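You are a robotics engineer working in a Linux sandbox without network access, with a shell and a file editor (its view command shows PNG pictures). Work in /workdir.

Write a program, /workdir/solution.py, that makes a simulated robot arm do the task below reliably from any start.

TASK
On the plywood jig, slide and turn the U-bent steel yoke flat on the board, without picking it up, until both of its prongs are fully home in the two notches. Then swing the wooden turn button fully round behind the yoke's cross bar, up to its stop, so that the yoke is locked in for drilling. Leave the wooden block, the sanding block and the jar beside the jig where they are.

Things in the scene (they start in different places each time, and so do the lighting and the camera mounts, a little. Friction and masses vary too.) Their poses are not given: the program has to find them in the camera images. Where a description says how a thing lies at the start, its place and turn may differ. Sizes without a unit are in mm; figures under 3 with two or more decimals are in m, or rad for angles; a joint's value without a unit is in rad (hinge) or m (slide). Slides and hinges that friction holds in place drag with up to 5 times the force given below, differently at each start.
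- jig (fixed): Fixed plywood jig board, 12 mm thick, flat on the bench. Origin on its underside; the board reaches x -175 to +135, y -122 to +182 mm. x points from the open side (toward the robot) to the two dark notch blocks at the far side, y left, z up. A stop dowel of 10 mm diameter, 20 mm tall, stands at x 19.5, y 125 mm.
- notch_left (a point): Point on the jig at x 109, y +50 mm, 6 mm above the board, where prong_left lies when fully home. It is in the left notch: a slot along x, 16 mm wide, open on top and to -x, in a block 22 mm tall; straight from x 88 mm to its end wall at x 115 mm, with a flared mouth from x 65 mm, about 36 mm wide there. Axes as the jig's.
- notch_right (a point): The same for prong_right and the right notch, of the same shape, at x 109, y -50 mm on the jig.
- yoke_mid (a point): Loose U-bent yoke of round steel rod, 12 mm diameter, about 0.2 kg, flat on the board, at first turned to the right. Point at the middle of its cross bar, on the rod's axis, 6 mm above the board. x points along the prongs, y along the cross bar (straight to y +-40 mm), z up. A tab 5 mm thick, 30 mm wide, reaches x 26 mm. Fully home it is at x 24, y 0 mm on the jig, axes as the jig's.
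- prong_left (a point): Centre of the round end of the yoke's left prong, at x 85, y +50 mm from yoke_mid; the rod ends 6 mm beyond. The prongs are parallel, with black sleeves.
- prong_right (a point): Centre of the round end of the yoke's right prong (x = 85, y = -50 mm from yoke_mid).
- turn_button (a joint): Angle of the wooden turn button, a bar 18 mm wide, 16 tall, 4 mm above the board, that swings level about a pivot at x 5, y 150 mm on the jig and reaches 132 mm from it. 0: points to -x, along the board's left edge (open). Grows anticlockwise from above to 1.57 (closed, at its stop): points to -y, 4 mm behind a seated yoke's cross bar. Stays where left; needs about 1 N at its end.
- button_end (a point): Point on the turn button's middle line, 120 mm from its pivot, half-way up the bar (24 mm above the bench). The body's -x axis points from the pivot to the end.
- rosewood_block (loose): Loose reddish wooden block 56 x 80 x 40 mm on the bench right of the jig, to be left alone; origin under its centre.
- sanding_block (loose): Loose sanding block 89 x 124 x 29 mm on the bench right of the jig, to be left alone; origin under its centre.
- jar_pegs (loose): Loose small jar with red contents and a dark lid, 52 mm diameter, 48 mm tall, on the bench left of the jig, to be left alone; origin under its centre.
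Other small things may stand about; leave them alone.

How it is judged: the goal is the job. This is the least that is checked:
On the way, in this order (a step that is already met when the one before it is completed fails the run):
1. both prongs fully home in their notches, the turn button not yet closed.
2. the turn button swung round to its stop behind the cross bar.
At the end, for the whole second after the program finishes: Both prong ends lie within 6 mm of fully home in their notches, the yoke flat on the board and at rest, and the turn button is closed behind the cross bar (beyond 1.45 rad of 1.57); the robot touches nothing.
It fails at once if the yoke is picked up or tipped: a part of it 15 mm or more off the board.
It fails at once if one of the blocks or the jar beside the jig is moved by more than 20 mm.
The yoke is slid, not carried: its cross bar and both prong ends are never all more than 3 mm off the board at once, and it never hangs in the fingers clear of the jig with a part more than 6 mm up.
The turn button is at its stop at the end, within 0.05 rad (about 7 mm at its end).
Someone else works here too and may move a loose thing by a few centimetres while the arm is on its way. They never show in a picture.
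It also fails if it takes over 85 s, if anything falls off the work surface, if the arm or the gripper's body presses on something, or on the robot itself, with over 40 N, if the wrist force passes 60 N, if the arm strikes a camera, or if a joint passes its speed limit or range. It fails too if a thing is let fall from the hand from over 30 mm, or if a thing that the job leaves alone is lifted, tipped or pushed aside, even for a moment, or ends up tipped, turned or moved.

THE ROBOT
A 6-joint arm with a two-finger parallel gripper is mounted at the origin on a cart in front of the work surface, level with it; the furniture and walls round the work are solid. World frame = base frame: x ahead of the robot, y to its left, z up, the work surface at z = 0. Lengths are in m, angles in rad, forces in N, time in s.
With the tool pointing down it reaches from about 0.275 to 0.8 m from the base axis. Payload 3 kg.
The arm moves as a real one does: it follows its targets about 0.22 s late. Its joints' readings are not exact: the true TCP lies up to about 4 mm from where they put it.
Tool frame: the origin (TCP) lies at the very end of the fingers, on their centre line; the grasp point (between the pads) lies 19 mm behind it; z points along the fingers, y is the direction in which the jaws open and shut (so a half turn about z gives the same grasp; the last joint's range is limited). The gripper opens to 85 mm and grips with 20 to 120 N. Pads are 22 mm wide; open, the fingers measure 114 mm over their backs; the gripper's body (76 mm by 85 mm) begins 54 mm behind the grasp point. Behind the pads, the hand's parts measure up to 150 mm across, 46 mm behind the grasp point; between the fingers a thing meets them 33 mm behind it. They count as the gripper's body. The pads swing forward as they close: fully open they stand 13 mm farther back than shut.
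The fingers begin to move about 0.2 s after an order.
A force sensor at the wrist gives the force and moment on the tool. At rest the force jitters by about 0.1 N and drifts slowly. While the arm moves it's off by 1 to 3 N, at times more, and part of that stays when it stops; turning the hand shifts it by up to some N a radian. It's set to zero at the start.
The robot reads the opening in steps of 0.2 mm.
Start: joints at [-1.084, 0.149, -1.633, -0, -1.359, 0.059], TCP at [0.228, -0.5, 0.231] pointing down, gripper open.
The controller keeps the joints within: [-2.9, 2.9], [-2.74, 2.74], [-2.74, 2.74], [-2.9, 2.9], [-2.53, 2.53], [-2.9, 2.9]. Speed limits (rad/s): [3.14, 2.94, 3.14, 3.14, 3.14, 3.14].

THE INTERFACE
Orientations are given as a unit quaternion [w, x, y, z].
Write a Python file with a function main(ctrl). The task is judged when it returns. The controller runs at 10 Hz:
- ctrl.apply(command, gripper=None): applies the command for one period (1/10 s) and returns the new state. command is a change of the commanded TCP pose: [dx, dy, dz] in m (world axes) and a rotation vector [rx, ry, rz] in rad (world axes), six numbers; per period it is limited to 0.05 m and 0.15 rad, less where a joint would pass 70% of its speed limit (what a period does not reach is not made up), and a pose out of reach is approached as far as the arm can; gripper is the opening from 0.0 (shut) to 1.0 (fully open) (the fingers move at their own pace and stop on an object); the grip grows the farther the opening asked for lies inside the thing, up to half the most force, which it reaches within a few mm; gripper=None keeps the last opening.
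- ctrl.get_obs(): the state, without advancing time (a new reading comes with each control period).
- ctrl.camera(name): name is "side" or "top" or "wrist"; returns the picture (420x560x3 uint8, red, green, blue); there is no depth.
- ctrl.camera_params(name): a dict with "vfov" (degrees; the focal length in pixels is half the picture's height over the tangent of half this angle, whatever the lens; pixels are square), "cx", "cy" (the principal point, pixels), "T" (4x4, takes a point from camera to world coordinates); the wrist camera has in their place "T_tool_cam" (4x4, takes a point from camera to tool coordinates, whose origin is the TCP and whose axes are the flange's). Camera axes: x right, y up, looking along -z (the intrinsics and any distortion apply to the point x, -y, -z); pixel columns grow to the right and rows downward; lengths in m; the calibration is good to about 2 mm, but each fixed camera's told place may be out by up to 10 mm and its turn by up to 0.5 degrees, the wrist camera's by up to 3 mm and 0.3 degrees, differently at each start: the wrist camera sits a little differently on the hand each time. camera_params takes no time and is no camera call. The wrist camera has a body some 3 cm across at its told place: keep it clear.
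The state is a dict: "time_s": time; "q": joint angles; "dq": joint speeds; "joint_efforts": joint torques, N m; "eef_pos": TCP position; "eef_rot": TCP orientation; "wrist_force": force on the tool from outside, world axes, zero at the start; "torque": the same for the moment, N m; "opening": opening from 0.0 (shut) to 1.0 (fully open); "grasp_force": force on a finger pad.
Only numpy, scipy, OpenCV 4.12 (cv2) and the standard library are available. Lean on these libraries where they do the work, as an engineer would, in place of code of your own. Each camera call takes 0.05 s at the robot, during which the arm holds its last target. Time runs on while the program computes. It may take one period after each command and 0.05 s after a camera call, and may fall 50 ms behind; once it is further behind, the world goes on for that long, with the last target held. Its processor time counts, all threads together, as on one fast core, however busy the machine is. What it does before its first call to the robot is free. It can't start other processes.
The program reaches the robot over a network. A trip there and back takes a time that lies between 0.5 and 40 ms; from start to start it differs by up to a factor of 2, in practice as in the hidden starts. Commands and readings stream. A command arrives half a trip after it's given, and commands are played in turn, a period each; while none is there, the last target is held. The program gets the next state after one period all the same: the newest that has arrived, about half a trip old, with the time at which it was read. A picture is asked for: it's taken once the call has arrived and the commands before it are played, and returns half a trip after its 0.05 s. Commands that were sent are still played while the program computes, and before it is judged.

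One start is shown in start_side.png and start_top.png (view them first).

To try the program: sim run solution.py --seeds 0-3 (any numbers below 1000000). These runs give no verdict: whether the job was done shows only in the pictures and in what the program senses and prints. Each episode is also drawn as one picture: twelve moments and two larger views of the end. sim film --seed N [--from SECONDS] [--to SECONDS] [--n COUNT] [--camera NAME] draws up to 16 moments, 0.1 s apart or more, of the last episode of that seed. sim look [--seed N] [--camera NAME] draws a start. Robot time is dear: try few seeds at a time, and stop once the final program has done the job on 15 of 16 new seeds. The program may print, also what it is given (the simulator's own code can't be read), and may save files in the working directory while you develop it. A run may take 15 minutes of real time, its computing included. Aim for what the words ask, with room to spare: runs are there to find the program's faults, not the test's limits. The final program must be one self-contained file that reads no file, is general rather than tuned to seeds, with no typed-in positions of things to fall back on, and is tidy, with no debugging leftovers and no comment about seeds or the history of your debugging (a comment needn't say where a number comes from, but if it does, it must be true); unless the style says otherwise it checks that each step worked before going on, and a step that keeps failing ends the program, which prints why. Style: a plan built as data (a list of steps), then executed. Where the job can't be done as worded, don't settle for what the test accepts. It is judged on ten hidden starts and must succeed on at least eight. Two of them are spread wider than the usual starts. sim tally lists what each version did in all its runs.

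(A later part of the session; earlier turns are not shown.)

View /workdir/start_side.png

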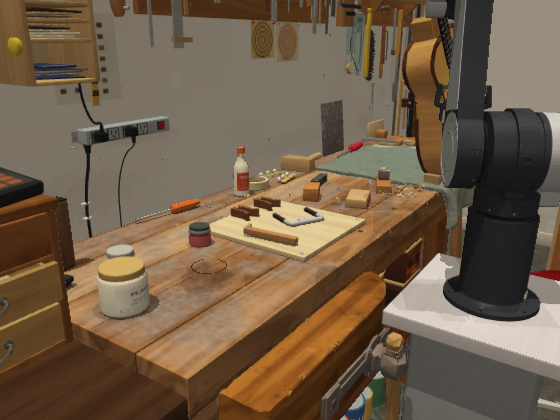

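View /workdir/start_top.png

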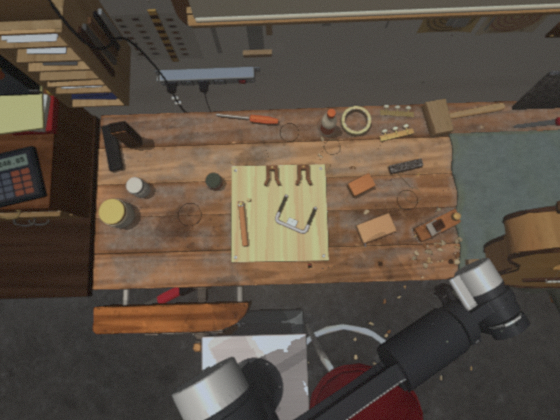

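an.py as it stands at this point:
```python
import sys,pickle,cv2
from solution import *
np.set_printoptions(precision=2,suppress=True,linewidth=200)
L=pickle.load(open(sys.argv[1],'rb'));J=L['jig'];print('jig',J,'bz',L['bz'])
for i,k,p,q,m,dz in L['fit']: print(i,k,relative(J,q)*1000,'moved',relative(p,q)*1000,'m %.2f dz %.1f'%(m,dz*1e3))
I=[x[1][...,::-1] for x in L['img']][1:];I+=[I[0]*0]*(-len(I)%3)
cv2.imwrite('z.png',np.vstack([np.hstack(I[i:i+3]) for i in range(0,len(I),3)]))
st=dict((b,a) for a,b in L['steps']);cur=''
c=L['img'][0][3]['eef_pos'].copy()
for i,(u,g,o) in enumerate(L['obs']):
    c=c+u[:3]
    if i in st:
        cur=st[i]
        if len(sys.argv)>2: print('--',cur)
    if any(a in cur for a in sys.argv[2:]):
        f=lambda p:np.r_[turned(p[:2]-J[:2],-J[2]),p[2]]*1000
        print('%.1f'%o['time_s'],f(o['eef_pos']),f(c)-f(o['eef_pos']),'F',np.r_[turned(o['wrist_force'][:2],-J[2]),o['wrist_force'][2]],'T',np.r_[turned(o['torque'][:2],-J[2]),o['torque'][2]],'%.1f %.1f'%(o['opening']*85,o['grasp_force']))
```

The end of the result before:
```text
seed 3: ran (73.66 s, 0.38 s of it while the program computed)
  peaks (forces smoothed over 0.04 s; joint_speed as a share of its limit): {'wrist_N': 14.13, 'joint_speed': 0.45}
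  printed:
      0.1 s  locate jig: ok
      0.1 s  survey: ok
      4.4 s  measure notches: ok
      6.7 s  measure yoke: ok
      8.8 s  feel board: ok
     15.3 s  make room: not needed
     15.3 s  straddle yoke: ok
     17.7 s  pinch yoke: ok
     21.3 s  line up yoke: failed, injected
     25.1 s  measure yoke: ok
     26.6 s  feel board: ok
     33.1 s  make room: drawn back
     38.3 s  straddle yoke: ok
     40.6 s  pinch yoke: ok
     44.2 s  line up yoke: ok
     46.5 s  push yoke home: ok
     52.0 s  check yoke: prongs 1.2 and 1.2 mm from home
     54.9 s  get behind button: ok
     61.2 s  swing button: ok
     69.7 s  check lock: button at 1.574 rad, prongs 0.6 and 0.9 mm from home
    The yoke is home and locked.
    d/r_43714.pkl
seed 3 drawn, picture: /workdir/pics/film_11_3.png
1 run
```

```bash
cd /workdir; python3 an.py d/r_43714.pkl room line | cut -c1-140 | awk 'NR<22 || NR>75'
```

```text
jig [0.57 0.02 0.04] bz 0.01121058236632682
0 jig [  1.69 -10.09  -6.74] moved [-0.35  0.56  5.26] m 1.00 dz -3.1
1 jig [-0.04 -1.38 -1.17] moved [ 1.21 -0.3   5.56] m 1.00 dz 0.4
1 btn [  4.98 149.47 180.39] moved [-0.    0.87  1.56] m 1.00 dz 0.0
1 yoke [ -87.82   -3.28 -780.95] moved [ -0.55   0.42 -11.83] m 1.00 dz 0.0
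2 jig [0. 0. 0.] moved [-0.46  0.88  1.17] m 0.97 dz -0.7
3 yoke [ -87.44   -1.35 -779.46] moved [ -0.76   1.13 -11.51] m 1.00 dz 0.0
4 yoke [ -86.98   -1.43 -777.28] moved [0.39 0.27 2.17] m 1.00 dz -1.7
5 yoke [ -86.93   -1.34 -779.18] moved [-0.02  0.1  -1.9 ] m 1.00 dz -1.2
6 yoke [ -86.67   -1.53 -779.25] moved [ 0.32  0.05 -0.07] m 1.00 dz -1.2
7 yoke [ -33.31   11.75 -550.88] moved [-1.06 -0.43  7.63] m 1.00 dz 0.0
8 yoke [ -32.9    11.7  -547.85] moved [0.37 0.17 3.03] m 1.00 dz -1.8
9 yoke [ -32.89   11.78 -549.37] moved [-0.03  0.08 -1.52] m 1.00 dz -1.3
10 yoke [ -48.58   23.73 -548.49] moved [-1.02 -1.01 10.01] m 0.90 dz 0.0
11 yoke [ -48.43   23.89 -547.14] moved [0.05 0.22 1.36] m 1.00 dz -1.3
12 yoke [ -48.54   23.94 -548.16] moved [-0.12 -0.02 -1.02] m 1.00 dz -1.3
13 yoke [-43.23  -0.08  -0.86] moved [ 0.38 -0.08 -0.86] m 1.00 dz -1.2
14 jig [ 0.13  0.44 -3.17] moved [-0.37 -0.06  2.81] m 0.96 dz -1.2
14 yoke [24.73 -0.63 -3.17] moved [ 0.6  -1.    0.01] m 1.00 dz 0.0
15 jig [ 0.    0.6  -4.61] moved [-0.5   0.1   1.37] m 0.99 dz 0.1
15 btn [   5.76  150.57 1568.71] moved [ 0.   -0.06 -1.68] m 1.00 dz 0.0
33.8 [-28.68   6.15  18.52] [-0.68  0.3   1.71] F [-0.44  0.3  -0.04] T [-0.  0. -0.] 56.1 0.0
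33.9 [-28.85   6.12  19.87] [-0.51  0.32  0.36] F [-0.1  -0.07 -0.47] T [-0.01  0.01  0.  ] 56.1 0.0
34.0 [-29.11   6.12  20.23] [-0.25  0.33 -0.01] F [-0.23 -0.25 -0.25] T [-0.  0. -0.] 56.1 0.0
34.1 [-29.22   6.09  20.41] [ 0.01  0.36 -0.38] F [-0.07 -0.17 -0.27] T [-0.01  0.01 -0.01] 56.1 0.0
34.2 [-29.28   6.35  20.46] [ 0.5   0.1  -1.01] F [-0.02 -0.12 -0.31] T [-0.01 -0.    0.  ] 56.1 0.0
34.3 [-29.28   6.72  20.46] [ 1.17 -0.26 -1.91] F [ 0.02 -0.04 -0.44] T [-0.01 -0.   -0.  ] 56.1 0.0
34.4 [-29.3    6.75  20.46] [ 2.   -0.28 -2.99] F [-0.01  0.08 -0.42] T [0.01 0.   0.  ] 56.1 0.0
34.5 [-29.3    6.75  20.46] [ 2.87 -0.27 -4.16] F [-0.13 -0.03 -0.35] T [ 0. -0. -0.] 56.1 0.0
34.6 [-29.54   6.73  19.95] [ 3.93 -0.24 -4.74] F [ 0.3  -0.13 -0.1 ] T [-0.02 -0.01 -0.01] 56.1 0.0
34.7 [-30.2    6.69  17.64] [ 5.25 -0.19 -3.32] F [-0.21 -0.16 -0.52] T [-0.01  0.01  0.  ] 56.1 0.0
34.8 [-28.39   6.82  16.13] [ 3.88 -0.31 -2.39] F [ 0.04  0.08 -0.16] T [-0.01 -0.01  0.  ] 56.1 0.0
34.9 [-26.53   6.95  15.17] [ 2.17 -0.44 -1.64] F [ 0.09 -0.21  0.03] T [-0.   -0.02 -0.  ] 56.1 0.0
35.0 [-25.63   7.03  14.5 ] [ 1.27 -0.52 -0.96] F [-0.29 -0.03 -0.38] T [-0.02 -0.01 -0.01] 56.1 0.0
35.1 [-25.09   7.07  14.15] [ 0.72 -0.56 -0.62] F [-0.3  -0.3  -0.18] T [-0.01  0.    0.01] 56.1 0.0
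35.2 [-24.78   7.06  14.05] [ 0.42 -0.55 -0.51] F [-0.27 -0.22 -0.27] T [-0.    0.    0.01] 56.1 0.0
35.3 [-24.57   7.07  14.08] [ 0.2  -0.56 -0.54] F [-0.4  -0.17 -0.15] T [-0.02  0.    0.  ] 56.1 0.0
35.4 [-24.46   7.1   14.07] [ 0.09 -0.59 -0.53] F [-0.55 -0.2  -0.1 ] T [-0.01 -0.   -0.  ] 56.1 0.0
35.6 [-24.39   7.1   14.05] [ 0.02 -0.59 -0.52] F [-0.33 -0.22 -0.1 ] T [0.01 0.   0.01] 56.1 0.0
35.7 [-24.34   7.09  14.07] [-0.02 -0.58 -0.53] F [-0.36 -0.14  0.  ] T [-0.    0.02  0.01] 56.1 0.0
35.8 [-24.36   7.11  14.04] [-0.01 -0.6  -0.5 ] F [-0.24 -0.27 -0.11] T [-0.01  0.01 -0.01] 46.6 0.0
35.9 [-24.35   7.11  14.04] [-0.01 -0.61 -0.5 ] F [-0.3  -0.27 -0.05] T [-0.01  0.   -0.01] 42.0 0.0
36.0 [-24.35   7.12  14.04] [-0.02 -0.61 -0.5 ] F [-0.41 -0.28 -0.06] T [0.   0.01 0.01] 42.0 0.0
36.1 [-24.35   7.1   14.05] [-0.01 -0.59 -0.51] F [-0.31 -0.22  0.06] T [-0.01  0.02  0.  ] 42.0 0.0
36.2 [-24.33   7.11  14.05] [-0.03 -0.61 -0.51] F [-0.37 -0.23 -0.09] T [-0.    0.01 -0.  ] 42.0 0.0
36.3 [-24.33   7.13  14.05] [-0.35 -0.43 -0.51] F [-0.54 -0.26 -0.01] T [-0.   -0.01 -0.  ] 42.0 0.0
36.4 [-24.32   7.11  14.04] [-1.27  0.15 -0.5 ] F [-0.46 -0.3  -0.15] T [-0.01 -0.01  0.  ] 42.0 0.0
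36.5 [-24.24   7.12  14.03] [-2.81  1.03 -0.5 ] F [-0.49 -0.37  0.06] T [ 0.   -0.01 -0.  ] 42.0 0.0
36.6 [-24.02   7.12  14.06] [-4.95  2.2  -0.53] F [-0.51 -0.18 -0.07] T [ 0.01  0.   -0.  ] 42.0 0.0
36.7 [-24.09   7.13  13.79] [-7.16  3.58 -0.26] F [-0.37  0.33  0.15] T [ 0.01 -0.03 -0.  ] 42.0 0.0
36.8 [-27.23   6.89  12.46] [-6.52  5.34  1.08] F [-0.41 -0.38 -0.44] T [-0. -0. -0.] 42.0 0.0
36.9 [-30.31   6.9   12.64] [-6.01  6.91  0.9 ] F [ 0.3  -0.37  0.13] T [-0.02 -0.03  0.  ] 42.0 0.1
37.0 [-32.6    8.5   13.47] [-6.22  6.83  0.06] F [ 0.65 -0.99 -0.61] T [-0.09 -0.08 -0.  ] 42.0 0.3
37.1 [-35.12  11.06  13.94] [-5.97  5.66 -0.41] F [ 0.67 -0.97 -0.71] T [-0.09 -0.09 -0.01] 42.0 0.3
37.2 [-37.69  13.43  14.08] [-5.34  4.46 -0.54] F [ 0.63 -0.43 -1.02] T [-0.07 -0.07 -0.01] 42.0 0.3
37.3 [-39.99  15.39  14.15] [-4.49  3.4  -0.62] F [ 0.51 -0.27 -0.31] T [-0.07 -0.07 -0.01] 42.0 0.3
37.4 [-42.    16.88  14.16] [-3.39  2.46 -0.62] F [ 0.84 -0.55 -0.26] T [-0.06 -0.08  0.  ] 42.0 0.3
37.5 [-43.54  17.95  14.15] [-2.16  1.58 -0.62] F [ 0.7  -0.59 -0.41] T [-0.06 -0.08 -0.  ] 42.0 0.3
37.6 [-44.59  18.62  14.16] [-1.11  0.9  -0.63] F [ 0.49 -0.56 -0.65] T [-0.06 -0.08 -0.  ] 42.0 0.3
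37.7 [-45.11  18.94  14.17] [-0.6   0.59 -0.63] F [ 0.39 -0.56 -0.67] T [-0.06 -0.09 -0.01] 42.0 0.3
37.8 [-45.32  19.05  14.17] [-0.38  0.48 -0.63] F [ 0.45 -0.58 -0.35] T [-0.06 -0.1  -0.  ] 42.0 0.3
37.9 [-45.39  19.08  14.15] [-0.32  0.45 -0.62] F [ 0.52 -0.44 -0.37] T [-0.06 -0.12  0.01] 42.0 0.4
38.0 [-45.45  19.1   14.14] [-0.26  0.43 -0.61] F [ 0.64 -0.5  -0.02] T [-0.06 -0.13  0.  ] 42.0 0.4
38.1 [-45.56  19.12  14.1 ] [-0.15  0.41 -0.56] F [-0.08 -0.31 -0.16] T [-0.  0. -0.] 51.5 0.0
38.2 [-45.64  19.13  14.03] [-0.07  0.4  -0.5 ] F [-0.25 -0.35 -0.3 ] T [-0.01  0.01 -0.  ] 55.9 0.0
38.3 [-45.65  19.13  14.03] [-0.05  0.4  -0.49] F [-0.28 -0.37 -0.16] T [-0.01  0.    0.01] 56.1 0.0
-- straddle yoke
-- pinch yoke
-- line up yoke
44.3 [-39.99  18.44  13.07] [-0.01 -0.05 -0.54] F [ 0.26 -1.31  4.03] T [-0.2  -0.14  0.  ] 31.4 9.7
44.4 [-39.97  18.45  13.09] [ 0.12 -0.48 -0.52] F [ 0.22 -1.31  4.08] T [-0.21 -0.11 -0.06] 31.4 9.7
44.5 [-39.89  18.47  13.13] [ 0.28 -1.2  -0.53] F [-0.71 -0.32 -0.42] T [-0.05  0.07 -0.02] 31.4 9.5
44.6 [-39.8   18.27  13.18] [ 0.53 -1.92 -0.6 ] F [ 0.12 -0.01 -2.38] T [ 0.01  0.03 -0.01] 31.4 9.5
44.7 [-39.56  17.39  13.13] [ 0.7 -2.2 -0.6] F [-0.79 -0.05  1.31] T [ 0.06  0.11 -0.02] 31.4 9.8
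44.8 [-38.95  16.45  13.1 ] [ 0.56 -2.6  -0.57] F [-0.1   0.06  1.08] T [ 0.1   0.07 -0.03] 31.4 9.8
44.9 [-38.43  15.37  13.14] [ 0.56 -3.01 -0.62] F [-0.71  0.31  1.14] T [ 0.1   0.06 -0.04] 31.4 9.8
45.0 [-37.88  14.12  13.14] [ 0.56 -3.33 -0.62] F [-0.23  1.2   1.24] T [ 0.12  0.07 -0.04] 31.4 9.8
45.1 [-37.31  12.71  13.09] [ 0.57 -3.55 -0.58] F [0.16 0.57 0.1 ] T [ 0.14  0.07 -0.04] 31.4 9.8
45.2 [-36.61  11.22  13.12] [ 0.44 -3.69 -0.62] F [0.24 0.06 1.12] T [ 0.18  0.09 -0.03] 31.4 9.8
45.3 [-35.95   9.65  13.1 ] [ 0.34 -3.7  -0.6 ] F [0.05 0.6  1.48] T [ 0.18  0.12 -0.02] 31.4 9.8
45.4 [-35.24   8.09  13.1 ] [ 0.15 -3.62 -0.6 ] F [-0.48  1.13  1.4 ] T [ 0.18  0.12 -0.02] 31.4 9.8
45.5 [-34.51   6.54  13.12] [-0.11 -3.41 -0.62] F [-0.72  0.32  1.89] T [ 0.2   0.13 -0.03] 31.4 9.8
45.6 [-33.87   5.06  13.12] [-0.34 -3.08 -0.62] F [-0.93  0.64  2.12] T [ 0.21  0.14 -0.03] 31.4 9.8
45.7 [-33.26   3.69  13.12] [-0.62 -2.65 -0.62] F [-0.76  0.19  2.13] T [ 0.18  0.13 -0.01] 31.4 9.8
45.8 [-32.75   2.48  13.12] [-0.89 -2.13 -0.6 ] F [-0.38  0.84  1.7 ] T [ 0.19  0.15 -0.02] 31.4 9.8
45.9 [-32.28   1.49  13.13] [-1.21 -1.57 -0.61] F [-0.95  0.66  1.96] T [ 0.19  0.14 -0.01] 31.4 9.8
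46.0 [-31.99   0.71  13.12] [-1.45 -0.93 -0.61] F [-0.71  0.72  2.19] T [ 0.21  0.14 -0.02] 31.4 9.9
46.1 [-32.1    0.2   13.13] [-1.34 -0.42 -0.62] F [-0.06  0.67  0.9 ] T [ 0.13 -0.04 -0.01] 31.4 9.8
46.2 [-32.55  -0.12  13.11] [-0.89 -0.1  -0.6 ] F [0.55 0.62 1.62] T [ 0.13 -0.06  0.  ] 31.4 9.9
46.3 [-32.75  -0.25  13.14] [-0.69  0.03 -0.62] F [0.65 0.63 1.42] T [ 0.11 -0.1   0.  ] 31.4 9.9
46.4 [-32.93  -0.29  13.1 ] [-0.5   0.08 -0.59] F [0.84 0.15 1.47] T [ 0.07 -0.14 -0.01] 31.4 9.9
46.5 [-33.03  -0.33  13.11] [-0.4   0.12 -0.59] F [1.07 0.16 1.52] T [ 0.05 -0.16 -0.  ] 31.4 9.9
-- push yoke home
-- check yoke
-- get behind button
-- swing button
-- check lock
```

```bash
cd /workdir; sed -n '1,75p;185,720p' solution.py; awk 'length>100' solution.py
```

```text
"""Slide the yoke home on the drilling jig and lock it with the turn button.

The fixed top camera finds the jig roughly; the wrist camera then measures jig, yoke and
button by fitting their outlines. The fingers pinch the yoke over cross bar and tab and
slide it on the board, then, shut, push the button round. PLAN, at the end, lists the steps.

Lengths are in m, angles in rad. A planar pose is an array (x, y, yaw).
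"""
from collections import Counter
from typing import Callable, NamedTuple

import cv2
import numpy as np
from scipy.ndimage import maximum_filter1d
from scipy.optimize import least_squares
from scipy.spatial.transform import Rotation

MM = 1e-3
QUARTER = np.pi / 2
PERIOD = 0.1
XYZ = [0, 1, 3]  # the position within a hand pose
DOWN = np.array([0.0, 0.0, -1.0])

# The jig, in its own frame. Heights are above the bench.
BOARD_X = (-175 * MM, 135 * MM)
BOARD_Y = (-122 * MM, 182 * MM)
BOARD_TOP = 12 * MM
NOTCH_Y = 50 * MM
NOTCH_TOP = BOARD_TOP + 22 * MM
NOTCH_WALL = 10 * MM
SLOT_HALF, MOUTH_HALF = 8 * MM, 18 * MM
MOUTH_X, THROAT_X, SLOT_END_X = 65 * MM, 88 * MM, 115 * MM
HOME = np.array([24 * MM, 0.0, 0.0])
PIVOT = np.array([5 * MM, 150 * MM])
BUTTON_HALF_WIDTH, BUTTON_HALF_HEIGHT, BUTTON_Z = 9 * MM, 8 * MM, 24 * MM
BUTTON_CLOSED = QUARTER

# The yoke, in its own frame.
ROD_RADIUS = 6 * MM
ROD_Z = BOARD_TOP + ROD_RADIUS
BAR_HALF = 40 * MM
PRONG_X, PRONG_Y = 85 * MM, 50 * MM
SLEEVE_X = 28 * MM
TAB_X, TAB_HALF = 26 * MM, 15 * MM

# Up to this pose on the jig the yoke can turn without a prong reaching the notch blocks.
LINED_UP = np.array([MOUTH_X - np.hypot(PRONG_X, PRONG_Y) - ROD_RADIUS - 4 * MM, 0.0, 0.0])

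# The hand.
STROKE = 85 * MM
PAD_HALF = 11 * MM
PINCH = np.array([(TAB_X - ROD_RADIUS) / 2, 0.0, QUARTER])  # the hand's pose on the yoke
PINCH_WIDTH = TAB_X + ROD_RADIUS
STRADDLE_GAP = PINCH_WIDTH + 24 * MM
TIP_CLEARANCE = 2 * MM  # finger ends above the board while they slide the yoke
PUSH_RADIUS = 112 * MM  # where the fingers push the button, from its pivot

# Where the hand takes its pictures from: planar pose on the jig or yoke, and height.
OVERVIEW = (np.array([-20 * MM, 35 * MM, QUARTER]), 0.32)
NOTCH_VIEW = (np.array([75 * MM, -40 * MM, QUARTER]), 0.12)
YOKE_VIEW = (np.array([30 * MM, -50 * MM, QUARTER]), 0.12)
BUTTON_VIEW = (np.array([-20 * MM, 40 * MM, 0.0]), 0.2)
HOVER_Z = ROD_Z + ROD_RADIUS + 9 * MM
TRAVEL_Z = 0.09

CONTACT_FORCE = 2.5
PINCH_FORCE = 3.0  # the fingers stop closing at this; their lag adds a few N
BEARING_FORCE = 1.5  # keeps the held yoke on the board
SEATING_FORCE = 8.0
STOP_FORCE = 5.0  # over the button's own drag
JAM_FORCE = 25.0
HOME_TOLERANCE = 3.5 * MM
BUTTON_TOLERANCE = 0.025
MIN_MATCH = 0.7  # share of an outline that must lie on edges of the picture
TRIES = 3
    """The button's two flanks, in a frame at its pivot with -x toward its end."""
    half = BUTTON_HALF_WIDTH - 1.2 * MM  # its rounded, shaded edges read narrower
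    return np.concatenate([
        line((-125 * MM, side * half), (-35 * MM, side * half), side, 3 * MM, BUTTON_Z, RED,
             half_height=BUTTON_HALF_HEIGHT) for side in (1, -1)])


def jig_pattern(p):
    """Rough brightness of the jig seen from above, at points p of its frame."""
    x, y = p[..., 0], p[..., 1]
    board = (x > BOARD_X[0]) & (x < BOARD_X[1]) & (y > BOARD_Y[0]) & (y < BOARD_Y[1])
    half = np.interp(x, (MOUTH_X, THROAT_X), (MOUTH_HALF, SLOT_HALF))
    off = np.abs(np.abs(y) - NOTCH_Y)
    walls = (x > MOUTH_X) & (off < half + NOTCH_WALL) & ((off > half) | (x > SLOT_END_X))
    return board & ~walls


def yoke_pattern(p):
    """Where the yoke shows bare steel, at points p of its frame."""
    x, y = p[..., 0], np.abs(p[..., 1])
    bar = (np.abs(x) < ROD_RADIUS) & (y < PRONG_Y)
    roots = (x > 0) & (x < SLEEVE_X) & (np.abs(y - PRONG_Y) < ROD_RADIUS)
    ends = np.hypot(x - PRONG_X, y - PRONG_Y) < ROD_RADIUS
    return bar | roots | ends | ((x > 0) & (x < TAB_X) & (y < TAB_HALF))


JIG_OUTLINE, YOKE_OUTLINE, BUTTON_OUTLINE = jig_outline(), yoke_outline(), button_outline()


# ---------------------------------------------------------------- vision

class View:
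    """One picture with its camera pose; what the hand hides reads as NaN."""

    def __init__(self, picture, params, state):
        height = picture.shape[0]
        self.focal = height / 2 / np.tan(np.radians(params["vfov"]) / 2)
        self.centre = np.array([params["cx"], params["cy"]])
        smooth = cv2.GaussianBlur(picture.astype(np.float32), (0, 0), 0.8)
        r, g, b = cv2.split(np.log(smooth + 4))
        self.channels = np.dstack([g, r - g, b - g])
        if "T" in params:
            self.pose = np.array(params["T"])
            return
        tool = np.eye(4)
        tool[:3, :3] = Rotation.from_quat(np.roll(state["eef_rot"], -1)).as_matrix()
        tool[:3, 3] = state["eef_pos"]
        self.pose = tool @ params["T_tool_cam"]
        self._hide_fingers(tool, state["opening"] * STROKE / 2)

    def _hide_fingers(self, tool, half_gap):
        hidden = np.zeros(self.channels.shape[:2], np.uint8)
        for side in (1, -1):
            sections = ((-pad_setback(2 * half_gap), 14 * MM, half_gap + 14 * MM),
                        (-60 * MM, 20 * MM, 80 * MM))
            corners = np.array([(x, side * y, z) for z, depth, back in sections
                                for x in (-2 * depth, depth) for y in (half_gap - 4 * MM, back)])
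            pixels = self.pixels(corners @ tool[:3, :3].T + tool[:3, 3])
            cv2.fillConvexPoly(hidden, cv2.convexHull(pixels.astype(np.int32)), 1)
        hidden[-40:] = 1
        self.channels[hidden > 0] = np.nan

    @property
    def pixel_size(self):
        """Roughly the length on the board that one pixel covers."""
        return (self.pose[2, 3] - BOARD_TOP) / self.focal

    def pixels(self, points):
        p = (points - self.pose[:3, 3]) @ self.pose[:3, :3]
        return self.centre + self.focal * p[..., :2] * (1, -1) / -p[..., 2:]

    def sample(self, xy, z):
        """All channels at a two-dimensional array of world points."""
        z = np.broadcast_to(z, xy.shape[:-1])[..., None]
        uv = self.pixels(np.concatenate([xy, z], -1)).astype(np.float32)
        return cv2.remap(self.channels, uv, None, cv2.INTER_LINEAR, borderValue=(np.nan,) * 3)

    def search(self, pattern, channel, z, frame, area, middle, reach, step, yaws):
        """Best match of `pattern` (centred on `middle`) within `area` of `frame`."""
        points = grid(*area, step)
        plan = self.sample(placed(frame, points), z)[..., channel]
        require(np.isfinite(plan).any(), "the area to search is out of view")
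        margin = round(reach / step)
        plan = np.pad(plan - np.nanmedian(plan), margin)
        plan[np.isnan(plan)] = 0
        offsets = step * grid((-margin, margin + 1), (-margin, margin + 1), 1)
        best_score, best_pose = -1.0, None
        for yaw in yaws:
            template = pattern(turned(offsets, -yaw) + middle).astype(np.float32)
            template -= template.mean()
            _, score, _, (j, i) = cv2.minMaxLoc(cv2.matchTemplate(plan, template, cv2.TM_CCORR))
            if score > best_score:
                origin = points[i, j] - turned(middle, yaw)
                best_score, best_pose = score, np.r_[origin, yaw]
        return compose(frame, best_pose)

    def silhouette(self, outline, pose):
        """World positions and normals of the outline, and which samples are usable."""
        at, normal = placed(pose, outline["at"]), turned(outline["normal"], pose[2])
        slant = np.sum((at - self.pose[:2, 3]) * normal, 1) / (self.pose[2, 3] - outline["z"])
        out = outline["radius"] * np.hypot(1, slant) + outline["half_height"] * np.abs(slant)
        return at + out[:, None] * normal, normal, ~outline["one_sided"] | (slant > 0)

    def falls(self, outline, pose, shifts):
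        """How far each sample's channel falls across the silhouette moved out by `shifts`."""
        at, normal, usable = self.silhouette(outline, pose)
        gap = 1.5 * self.pixel_size
        inner, outer = (
            self.sample(at[:, None] + (shifts + d)[:, None] * normal[:, None],
                        outline["z"][:, None])[np.arange(len(at)), :, outline["channel"]]
            for d in (-gap, gap))
        return np.where(usable[:, None], inner - outer, np.nan)

    def align(self, outline, pose, reach):
        """Shift and turn the outline as a whole to where most of it lies on edges.

        Unlike the fit, this is not drawn to a single strong line such as a gap in the bench.
        """
        step = max(self.pixel_size, 1.5 * MM)
        shifts = np.arange(-2.5 * reach, 2.5 * reach, step)
        falls = np.nan_to_num(self.falls(outline, pose, shifts)).clip(0, 0.25)
        falls = falls + maximum_filter1d(falls, 3, axis=1)
        (x, y), (nx, ny) = outline["at"].T, outline["normal"].T
        span = np.arange(-reach, reach, step)
        turns = np.linspace(-0.6, 0.6, 9) * reach / np.hypot(x, y).max()
        moves = np.stack(np.meshgrid(span, span, turns), -1).reshape(-1, 3)
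        outward = moves @ np.array([nx, ny, x * ny - y * nx])
        scores = falls[np.arange(len(x)), np.rint((outward - shifts[0]) / step).astype(int)]
        return compose(pose, moves[scores.sum(1).argmax()])

    def fit(self, outline, pose, reaches, fit_height=True):
        """Refine `pose` on the picture's edges, looking for them within shrinking `reaches`.

        With fit_height the camera's height is corrected too, from the outline's known size.
        Returns the pose and the share of the visible outline that lies on an edge.
        """
        for reach in reaches:
            shifts = np.linspace(-reach, reach, 41)
            falls = self.falls(outline, pose, shifts)
            visible = np.isfinite(falls).all(1)
            falls, seen = falls[visible], outline[visible]
            found = falls.max(1, initial=0) > 0.06
            if found.sum() < 20:
                return pose, 0.0
            peak = np.maximum(falls - 0.7 * falls.max(1, keepdims=True), 0)[found]
            at, normal, _ = self.silhouette(seen[found], pose)
            measured = at + (peak @ shifts / peak.sum(1))[:, None] * normal
            spread = (measured - self.pose[:2, 3]) / (self.pose[2, 3] - seen["z"][found, None])

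            def misses(d):
                model = placed(pose + d[:3], turned(at - pose[:2], -pose[2]))
                miss = np.sum((measured + fit_height * d[3] * spread - model) * normal, 1)
                return np.r_[miss, d * (0.02, 0.02, 0.002, 0.02)] / MM

            result = least_squares(misses, np.zeros(4), loss="cauchy", f_scale=reach / 5 / MM,
                                   x_scale=(MM, MM, 0.01, MM), max_nfev=12)
            pose = pose + result.x[:3]
            self.pose[2, 3] += result.x[3]
        on_edge = np.abs(result.fun[:-4]) * MM < 0.7 * MM + self.pixel_size
        return pose, on_edge.sum() / visible.sum()


def find_jig(view):
    """Rough pose of the jig anywhere on the bench within the arm's reach."""
    middle = np.array([np.mean(BOARD_X), np.mean(BOARD_Y)])
    pose = view.search(jig_pattern, BRIGHT, BOARD_TOP, np.zeros(3), ((0.15, 1.0), (-0.6, 0.6)),
                       middle, 0.21, 5 * MM, np.radians(np.arange(-42, 43, 3)))
    pose, match = view.fit(JIG_OUTLINE, view.align(JIG_OUTLINE, pose, 12 * MM), (8 * MM, 6 * MM))
    require(match > MIN_MATCH, f"no jig in the top picture (match {match:.2f})")
    return pose


def refine_jig(view, guess, reach=10 * MM):
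    guess = view.align(JIG_OUTLINE, guess, reach)
    pose, match = view.fit(JIG_OUTLINE, guess, (5 * MM, 4 * MM, 3 * MM))
    require(match > MIN_MATCH, f"the jig's outline does not fit (match {match:.2f})")
    return pose


def refine_yoke(view, guess, fit_height=True):
    pose, match = view.fit(YOKE_OUTLINE, guess, (6 * MM, 3 * MM, 2.5 * MM), fit_height)
    require(match > MIN_MATCH, f"the yoke is not where expected (match {match:.2f})")
    return pose


def find_yoke(view, jig):
    """Pose of the yoke anywhere on the board."""
    guess = view.search(yoke_pattern, GREY, ROD_Z, jig, (BOARD_X, BOARD_Y),
                        np.array([35 * MM, 0]), 0.09, 2.5 * MM,
                        np.radians(np.arange(-100, 41, 4)))
    return refine_yoke(view, guess, fit_height=False)


def button_pose(jig, angle):
    return compose(jig, np.r_[PIVOT, angle])


def find_button(view, jig):
    """Angle of the turn button."""
    angles = np.arange(-0.15, BUTTON_CLOSED + 0.1, 0.015)
    scores = [np.nansum(view.falls(BUTTON_OUTLINE, button_pose(jig, angle),
                                   np.array([-MM, MM])).clip(-0.3, 0.3)) for angle in angles]
    pose, match = view.fit(BUTTON_OUTLINE, button_pose(jig, angles[np.argmax(scores)]),
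                           (4 * MM, 3 * MM), fit_height=False)
    require(match > MIN_MATCH, f"the turn button was not found (match {match:.2f})")
    x, y = PIVOT - placed(relative(jig, pose), [-PUSH_RADIUS, 0])
    return np.arctan2(y, x)


# ---------------------------------------------------------------- motion

class Arm:
    """Moves the downward-pointing hand. A hand pose is (x, y, yaw, z)."""

    def __init__(self, ctrl):
        self.ctrl = ctrl
        self.state = ctrl.get_obs()
        self.bearing = None  # upward force reading to maintain, if any
        self.trim = 0.0      # height added to the target in order to maintain it
        tool = Rotation.from_quat(np.roll(self.state["eef_rot"], -1))
        x, y, z = self.state["eef_pos"]
        ahead = tool.apply([1, 0, 0])
        self.target = np.array([x, y, np.arctan2(ahead[1], ahead[0]), z])
        upright = Rotation.from_euler("xz", [np.pi, self.target[2]])
        self.state = ctrl.apply(np.r_[0, 0, 0, (upright * tool.inv()).as_rotvec()])

    @property
    def pose(self):
        """The hand pose as the joints report it."""
        x, y, z = self.state["eef_pos"]
        ahead = Rotation.from_quat(np.roll(self.state["eef_rot"], -1)).apply([1, 0, 0])
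        return np.array([x, y, np.arctan2(ahead[1], ahead[0]), z])

    @property
    def force(self):
        return np.array(self.state["wrist_force"])

    @property
    def gap(self):
        return self.state["opening"] * STROKE

    def step(self, target):
        """Command one period toward `target`."""
        dx, dy, dyaw, dz = target - self.target
        trim = 0.0
        if self.bearing is not None:
            trim = self.trim
            if np.hypot(dx, dy) > 0.2 * MM:  # joints at rest stick and would ignore it
                trim += 0.012 * MM * np.clip(self.force[2] - self.bearing, -6, 6)
        trim = np.clip(trim, -1.2 * MM, 0.7 * MM)
        self.state = self.ctrl.apply([dx, dy, dz + trim - self.trim, 0, 0, dyaw])
        self.target, self.trim = np.array(target), trim

    def wait(self, seconds):
        """Hold still; returns the force at the end, averaged over a few readings."""
        forces = []
        for _ in range(round(seconds / PERIOD)):
            self.step(self.target)
            forces.append(self.force)
        return np.mean(forces[-3:], 0)

    def settle(self):
        """Wait, for a limited time, until the hand rests at its target."""
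        self.wait(0.3)
        for _ in range(12):
            before = self.pose
            self.wait(PERIOD)
            if (np.linalg.norm((self.pose - before)[XYZ]) < 0.15 * MM
                    and np.linalg.norm((self.pose - self.target)[XYZ]) < 1.2 * MM):
                break

    def set_gap(self, gap, wait=True):
        """Order an opening and, if asked, wait until the fingers have come to rest."""
        self.state = self.ctrl.apply(np.zeros(6), gap / STROKE)
        if wait:
            self.wait(0.4)
            for _ in range(20):
                before = self.gap
                self.wait(0.2)
                if abs(self.gap - before) < 0.3 * MM:
                    break

    def follow(self, path, seconds, max_force=JAM_FORCE):
        """Run path(0..1) with a smooth start and stop; halt if something is in the way."""
        for phase in np.linspace(0, np.pi, int(seconds / PERIOD) + 4)[1:]:
            self.step(path((1 - np.cos(phase)) / 2))
            load = np.linalg.norm(self.force)
            if load > max_force:
                self.step(np.r_[self.pose[:2], self.target[2], self.pose[3]])
                raise StepFailed(f"the hand met {load:.0f} N on its way")

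    def move(self, planar, z, speed=0.25, turn_rate=0.85, max_force=JAM_FORCE):
        """Straight move at the given mean speeds."""
        start, change = self.target, np.r_[planar, z] - self.target
        seconds = max(np.linalg.norm(change[XYZ]) / speed, abs(change[2]) / turn_rate)
        self.follow(lambda s: start + s * change, seconds, max_force)

    def rise(self, z):
        self.move(self.target[:3], z, speed=0.12, max_force=np.inf)

    def feel(self, direction, distance, speed, limit, rest):
        """Creep along a world direction until the force against it is `limit` over `rest`.

        Stops there and returns the hand pose at contact, or None if there was none.
        """
        stride = np.insert(direction, 2, 0.0) * speed * PERIOD
        for _ in range(int(distance / (speed * PERIOD))):
            self.step(self.target + stride)
            if (rest - self.force) @ direction > limit:
                contact = self.pose
                lead = (self.target - contact)[XYZ] @ direction
                self.step(self.target - np.insert(direction, 2, 0.0) * lead)
                return contact
        return None

    def look(self, camera="wrist"):
        """Let the arm settle and take a picture."""
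        if camera == "wrist":
            self.settle()
        return View(self.ctrl.camera(camera), self.ctrl.camera_params(camera), self.state)


# ---------------------------------------------------------------- the job

class Job:
    """What is known of the scene, and the steps that work on it."""

    def __init__(self, ctrl):
        self.arm = Arm(ctrl)
        self.jig = None      # world pose
        self.yoke = None     # world pose, as last seen
        self.button = None   # angle, as last seen
        self.board_z = None  # TCP height at which shut fingers touch the board
        self.grip = None     # the hand's pose in the frame of the yoke it holds

    def look_from(self, frame, viewpoint):
        self.arm.move(compose(frame, viewpoint[0]), viewpoint[1])
        return self.arm.look()

    def slide(self, yoke_on_jig, speed):
        """Move the held yoke to a pose on the jig."""
        hand = compose(compose(self.jig, yoke_on_jig), self.grip)
        self.arm.move(hand, self.arm.target[3], speed, turn_rate=0.35)

    def let_go(self):
        """Open the fingers if they hold the yoke, and rise clear of the jig."""
        if self.grip is not None:
            self.arm.set_gap(STRADDLE_GAP)
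            self.grip = self.arm.bearing = None
        if self.arm.target[3] < TRAVEL_Z:
            self.arm.rise(TRAVEL_Z)

    def require_seated(self, view, jig):
        self.yoke = refine_yoke(view, compose(jig, HOME), fit_height=False)
        miss = np.linalg.norm(prong_ends(relative(jig, self.yoke)) - prong_ends(HOME), axis=1)
        require(miss.max() < HOME_TOLERANCE, f"a prong is {miss.max() / MM:.1f} mm from home")
        return f"prongs {miss[0] / MM:.1f} and {miss[1] / MM:.1f} mm from home"

    def locate_jig(self):
        self.jig = find_jig(self.arm.look("top"))

    def survey(self):
        self.arm.set_gap(STROKE, wait=False)
        view = self.look_from(self.jig, OVERVIEW)
        self.jig = refine_jig(view, self.jig, reach=27 * MM)
        self.button = find_button(view, self.jig)
        require(self.button < 0.7, f"the button is in the yoke's way ({self.button:.2f} rad)")
        self.yoke = find_yoke(view, self.jig)

    def measure_notches(self):
        """Seen close up and with the hand turned as for the insertion, so that the errors
        of the camera's mount are the same for the notches as for the held yoke."""
        self.jig = refine_jig(self.look_from(self.jig, NOTCH_VIEW), self.jig)

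    def measure_yoke(self):
        self.yoke = find_yoke(self.look_from(self.yoke, YOKE_VIEW), self.jig)

    def require_yoke_unmoved(self):
        seen = refine_yoke(self.arm.look(), self.yoke)
        shift = relative(self.yoke, seen)
        require(np.hypot(*shift[:2]) < 4 * MM and abs(shift[2]) < 0.08, "the yoke has moved")
        self.yoke = seen

    def feel_board(self):
        """Set the fingers down either side of cross bar and tab until they touch the board."""
        arm = self.arm
        arm.set_gap(STRADDLE_GAP, wait=False)
        arm.move(compose(self.yoke, PINCH), HOVER_Z, speed=0.12)
        self.require_yoke_unmoved()
        rest, setback = arm.wait(0.3), pad_setback(arm.gap)
        drop = HOVER_Z + setback - BOARD_TOP - 5.5 * MM
        require(arm.feel(DOWN, drop, 12 * MM, CONTACT_FORCE, rest) is None,
                "the fingers came down on something above the board")
        contact = arm.feel(DOWN, 12 * MM, 3.5 * MM, CONTACT_FORCE, rest)
        require(contact is not None, "the fingers did not find the board")
        self.board_z = contact[3] + setback

    def straddle_yoke(self, clearance=TIP_CLEARANCE):
        """Bring the open fingers to their working height round cross bar and tab.

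        A joint that reverses sticks for a few mm. So lift well clear and come back in moving
        away from the base, which leaves shoulder and elbow set for sliding toward the notches.
        """
        arm, hand = self.arm, compose(self.yoke, PINCH)
        nearer = np.r_[hand[:2] * (1 - 5 * MM / np.linalg.norm(hand[:2])), hand[2]]
        arm.move(nearer, self.board_z + 9 * MM, speed=0.05)
        arm.wait(0.4)
        arm.move(hand, self.board_z - pad_setback(PINCH_WIDTH) + clearance, speed=0.012)
        self.require_yoke_unmoved()

    def has_room(self, yoke):
        """Whether the yoke can be lined up from here, clear of the notch blocks and with
        the hand moving away from the base all the way."""
        now, then = (np.linalg.norm(compose(pose, PINCH)[:2])
                     for pose in (yoke, compose(self.jig, LINED_UP)))
        return relative(self.jig, yoke)[0] < LINED_UP[0] and then > now + 3 * MM

    def make_room(self):
        """Draw a yoke that lies too near the notches back along its prongs.

        One finger drags it by the tab, unpinched, as the hand's height wavers on reversing.
        """
        if self.has_room(self.yoke):
            return "not needed"
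        arm, play = self.arm, 5 * MM
        backs = (compose(self.yoke, np.array([-d, 0, 0])) for d in np.arange(0, 0.1, 2 * MM))
        back = next(filter(self.has_room, backs), None)
        require(back is not None, "the yoke cannot be drawn clear of the notches")
        back = compose(back, np.array([-4 * MM, 0, 0]))
        self.straddle_yoke(clearance=TIP_CLEARANCE + MM)
        arm.set_gap(PINCH_WIDTH + 2 * play)
        arm.move(compose(back, PINCH - (play, 0, 0)), arm.target[3], speed=0.025)
        arm.wait(0.3)
        arm.set_gap(STRADDLE_GAP, wait=False)
        self.yoke = find_yoke(arm.look(), self.jig)
        require(self.has_room(self.yoke), "the yoke is still too near the notches")
        return "drawn back"

    def pinch_yoke(self):
        """Close until the pads just hold, so that the yoke can still give in the fingers."""
        arm = self.arm
        rest = arm.wait(0.3)
        self.grip = PINCH
        for gap in np.r_[np.arange(STRADDLE_GAP, PINCH_WIDTH + 2 * MM, -3 * MM),
                         PINCH_WIDTH + np.arange(1.6, -2.5, -0.15) * MM]:
            arm.set_gap(gap, wait=False)
            if arm.state["grasp_force"] > PINCH_FORCE:
                break
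        arm.wait(0.3)
        require(abs(arm.gap - PINCH_WIDTH) < 2 * MM and arm.state["grasp_force"] > PINCH_FORCE,
                f"the fingers do not hold the yoke (gap {arm.gap / MM:.1f} mm)")
        self.measure_grip()
        arm.bearing = rest[2] + BEARING_FORCE

    def measure_grip(self):
        view = self.arm.look()
        self.yoke = refine_yoke(view, self.yoke)
        self.grip = relative(self.yoke, self.arm.pose[:3])

    def line_up_yoke(self):
        self.slide(LINED_UP, 0.04)
        self.yoke = compose(self.jig, LINED_UP)
        self.measure_grip()
        off = relative(self.jig, self.yoke) - LINED_UP
        require(abs(off[1]) < 5 * MM and abs(off[2]) < 0.08, "the yoke slipped in the fingers")

    def push_yoke_home(self):
        arm, ahead = self.arm, np.r_[turned([1, 0], self.jig[2]), 0]
        rest = arm.force
        self.slide(np.array([THROAT_X - PRONG_X - 12 * MM, 0, 0]), 0.04)
        self.slide(HOME - (5 * MM, 0, 0), 0.015)
        contact = arm.feel(ahead, 12 * MM, 4 * MM, SEATING_FORCE, rest)
        require(contact is not None, "the prongs did not meet the notches' end walls")

    def check_yoke(self):
        self.let_go()
        self.arm.set_gap(STROKE, wait=False)
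        view = self.look_from(self.jig, NOTCH_VIEW)
        return self.require_seated(view, refine_jig(view, self.jig))

    def pusher(self, angle, standoff=0.0):
        """Planar hand pose with the edge of the shut fingers on the button's outer flank."""
        flank = BUTTON_HALF_WIDTH + PAD_HALF + standoff
        return compose(button_pose(self.jig, angle), np.array([-PUSH_RADIUS, flank, -QUARTER]))

    def get_behind_button(self):
        arm = self.arm
        arm.set_gap(0.0, wait=False)
        arm.move(self.pusher(self.button, 14 * MM), TRAVEL_Z)
        arm.move(arm.target[:3], BUTTON_Z + BUTTON_HALF_HEIGHT + 8 * MM, speed=0.12)
        rest = arm.wait(0.4)
        depth = arm.target[3] - (self.board_z + 9 * MM)
        contact = arm.feel(DOWN, depth, 15 * MM, 2 * CONTACT_FORCE, rest)
        require(contact is None, "the fingers came down on something beside the button")

    def swing_button(self):
        arm, z = self.arm, self.arm.target[3]
        first, last = self.button, BUTTON_CLOSED - 7 * MM / PUSH_RADIUS
        if first < last:
            arm.move(self.pusher(first), z, speed=0.02)
            arm.follow(lambda s: np.r_[self.pusher(first + s * (last - first)), z],
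                       (last - first) / 0.35)
        drag = arm.wait(0.2)
        contact = arm.feel(np.r_[turned([1, 0], self.jig[2]), 0], 25 * MM, 4 * MM,
                           STOP_FORCE, drag)
        arm.move(self.pusher(BUTTON_CLOSED, 12 * MM), z, speed=0.04)
        require(contact is not None, "the button did not meet its stop")

    def check_lock(self):
        self.let_go()
        self.arm.set_gap(STROKE, wait=False)
        view = self.look_from(self.jig, BUTTON_VIEW)
        jig = refine_jig(view, self.jig)
        self.button = find_button(view, jig)
        require(self.button > BUTTON_CLOSED - BUTTON_TOLERANCE,
                f"the button is only at {self.button:.2f} rad")
        return f"button at {self.button:.3f} rad, {self.require_seated(view, jig)}"


class Step(NamedTuple):
    name: str
    action: Callable  # raises StepFailed unless it worked; may return a remark
    seconds: float    # the time to allow for it
    retry_from: str   # the step at which to go on after a failure


PLAN = [
    Step("locate jig", Job.locate_jig, 1, "locate jig"),
    Step("survey", Job.survey, 6, "survey"),
    Step("measure notches", Job.measure_notches, 4, "survey"),
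    Step("measure yoke", Job.measure_yoke, 4, "survey"),
    Step("feel board", Job.feel_board, 9, "measure yoke"),
    Step("make room", Job.make_room, 11, "measure yoke"),
    Step("straddle yoke", Job.straddle_yoke, 4, "measure yoke"),
    Step("pinch yoke", Job.pinch_yoke, 6, "measure yoke"),
    Step("line up yoke", Job.line_up_yoke, 6, "measure yoke"),
```

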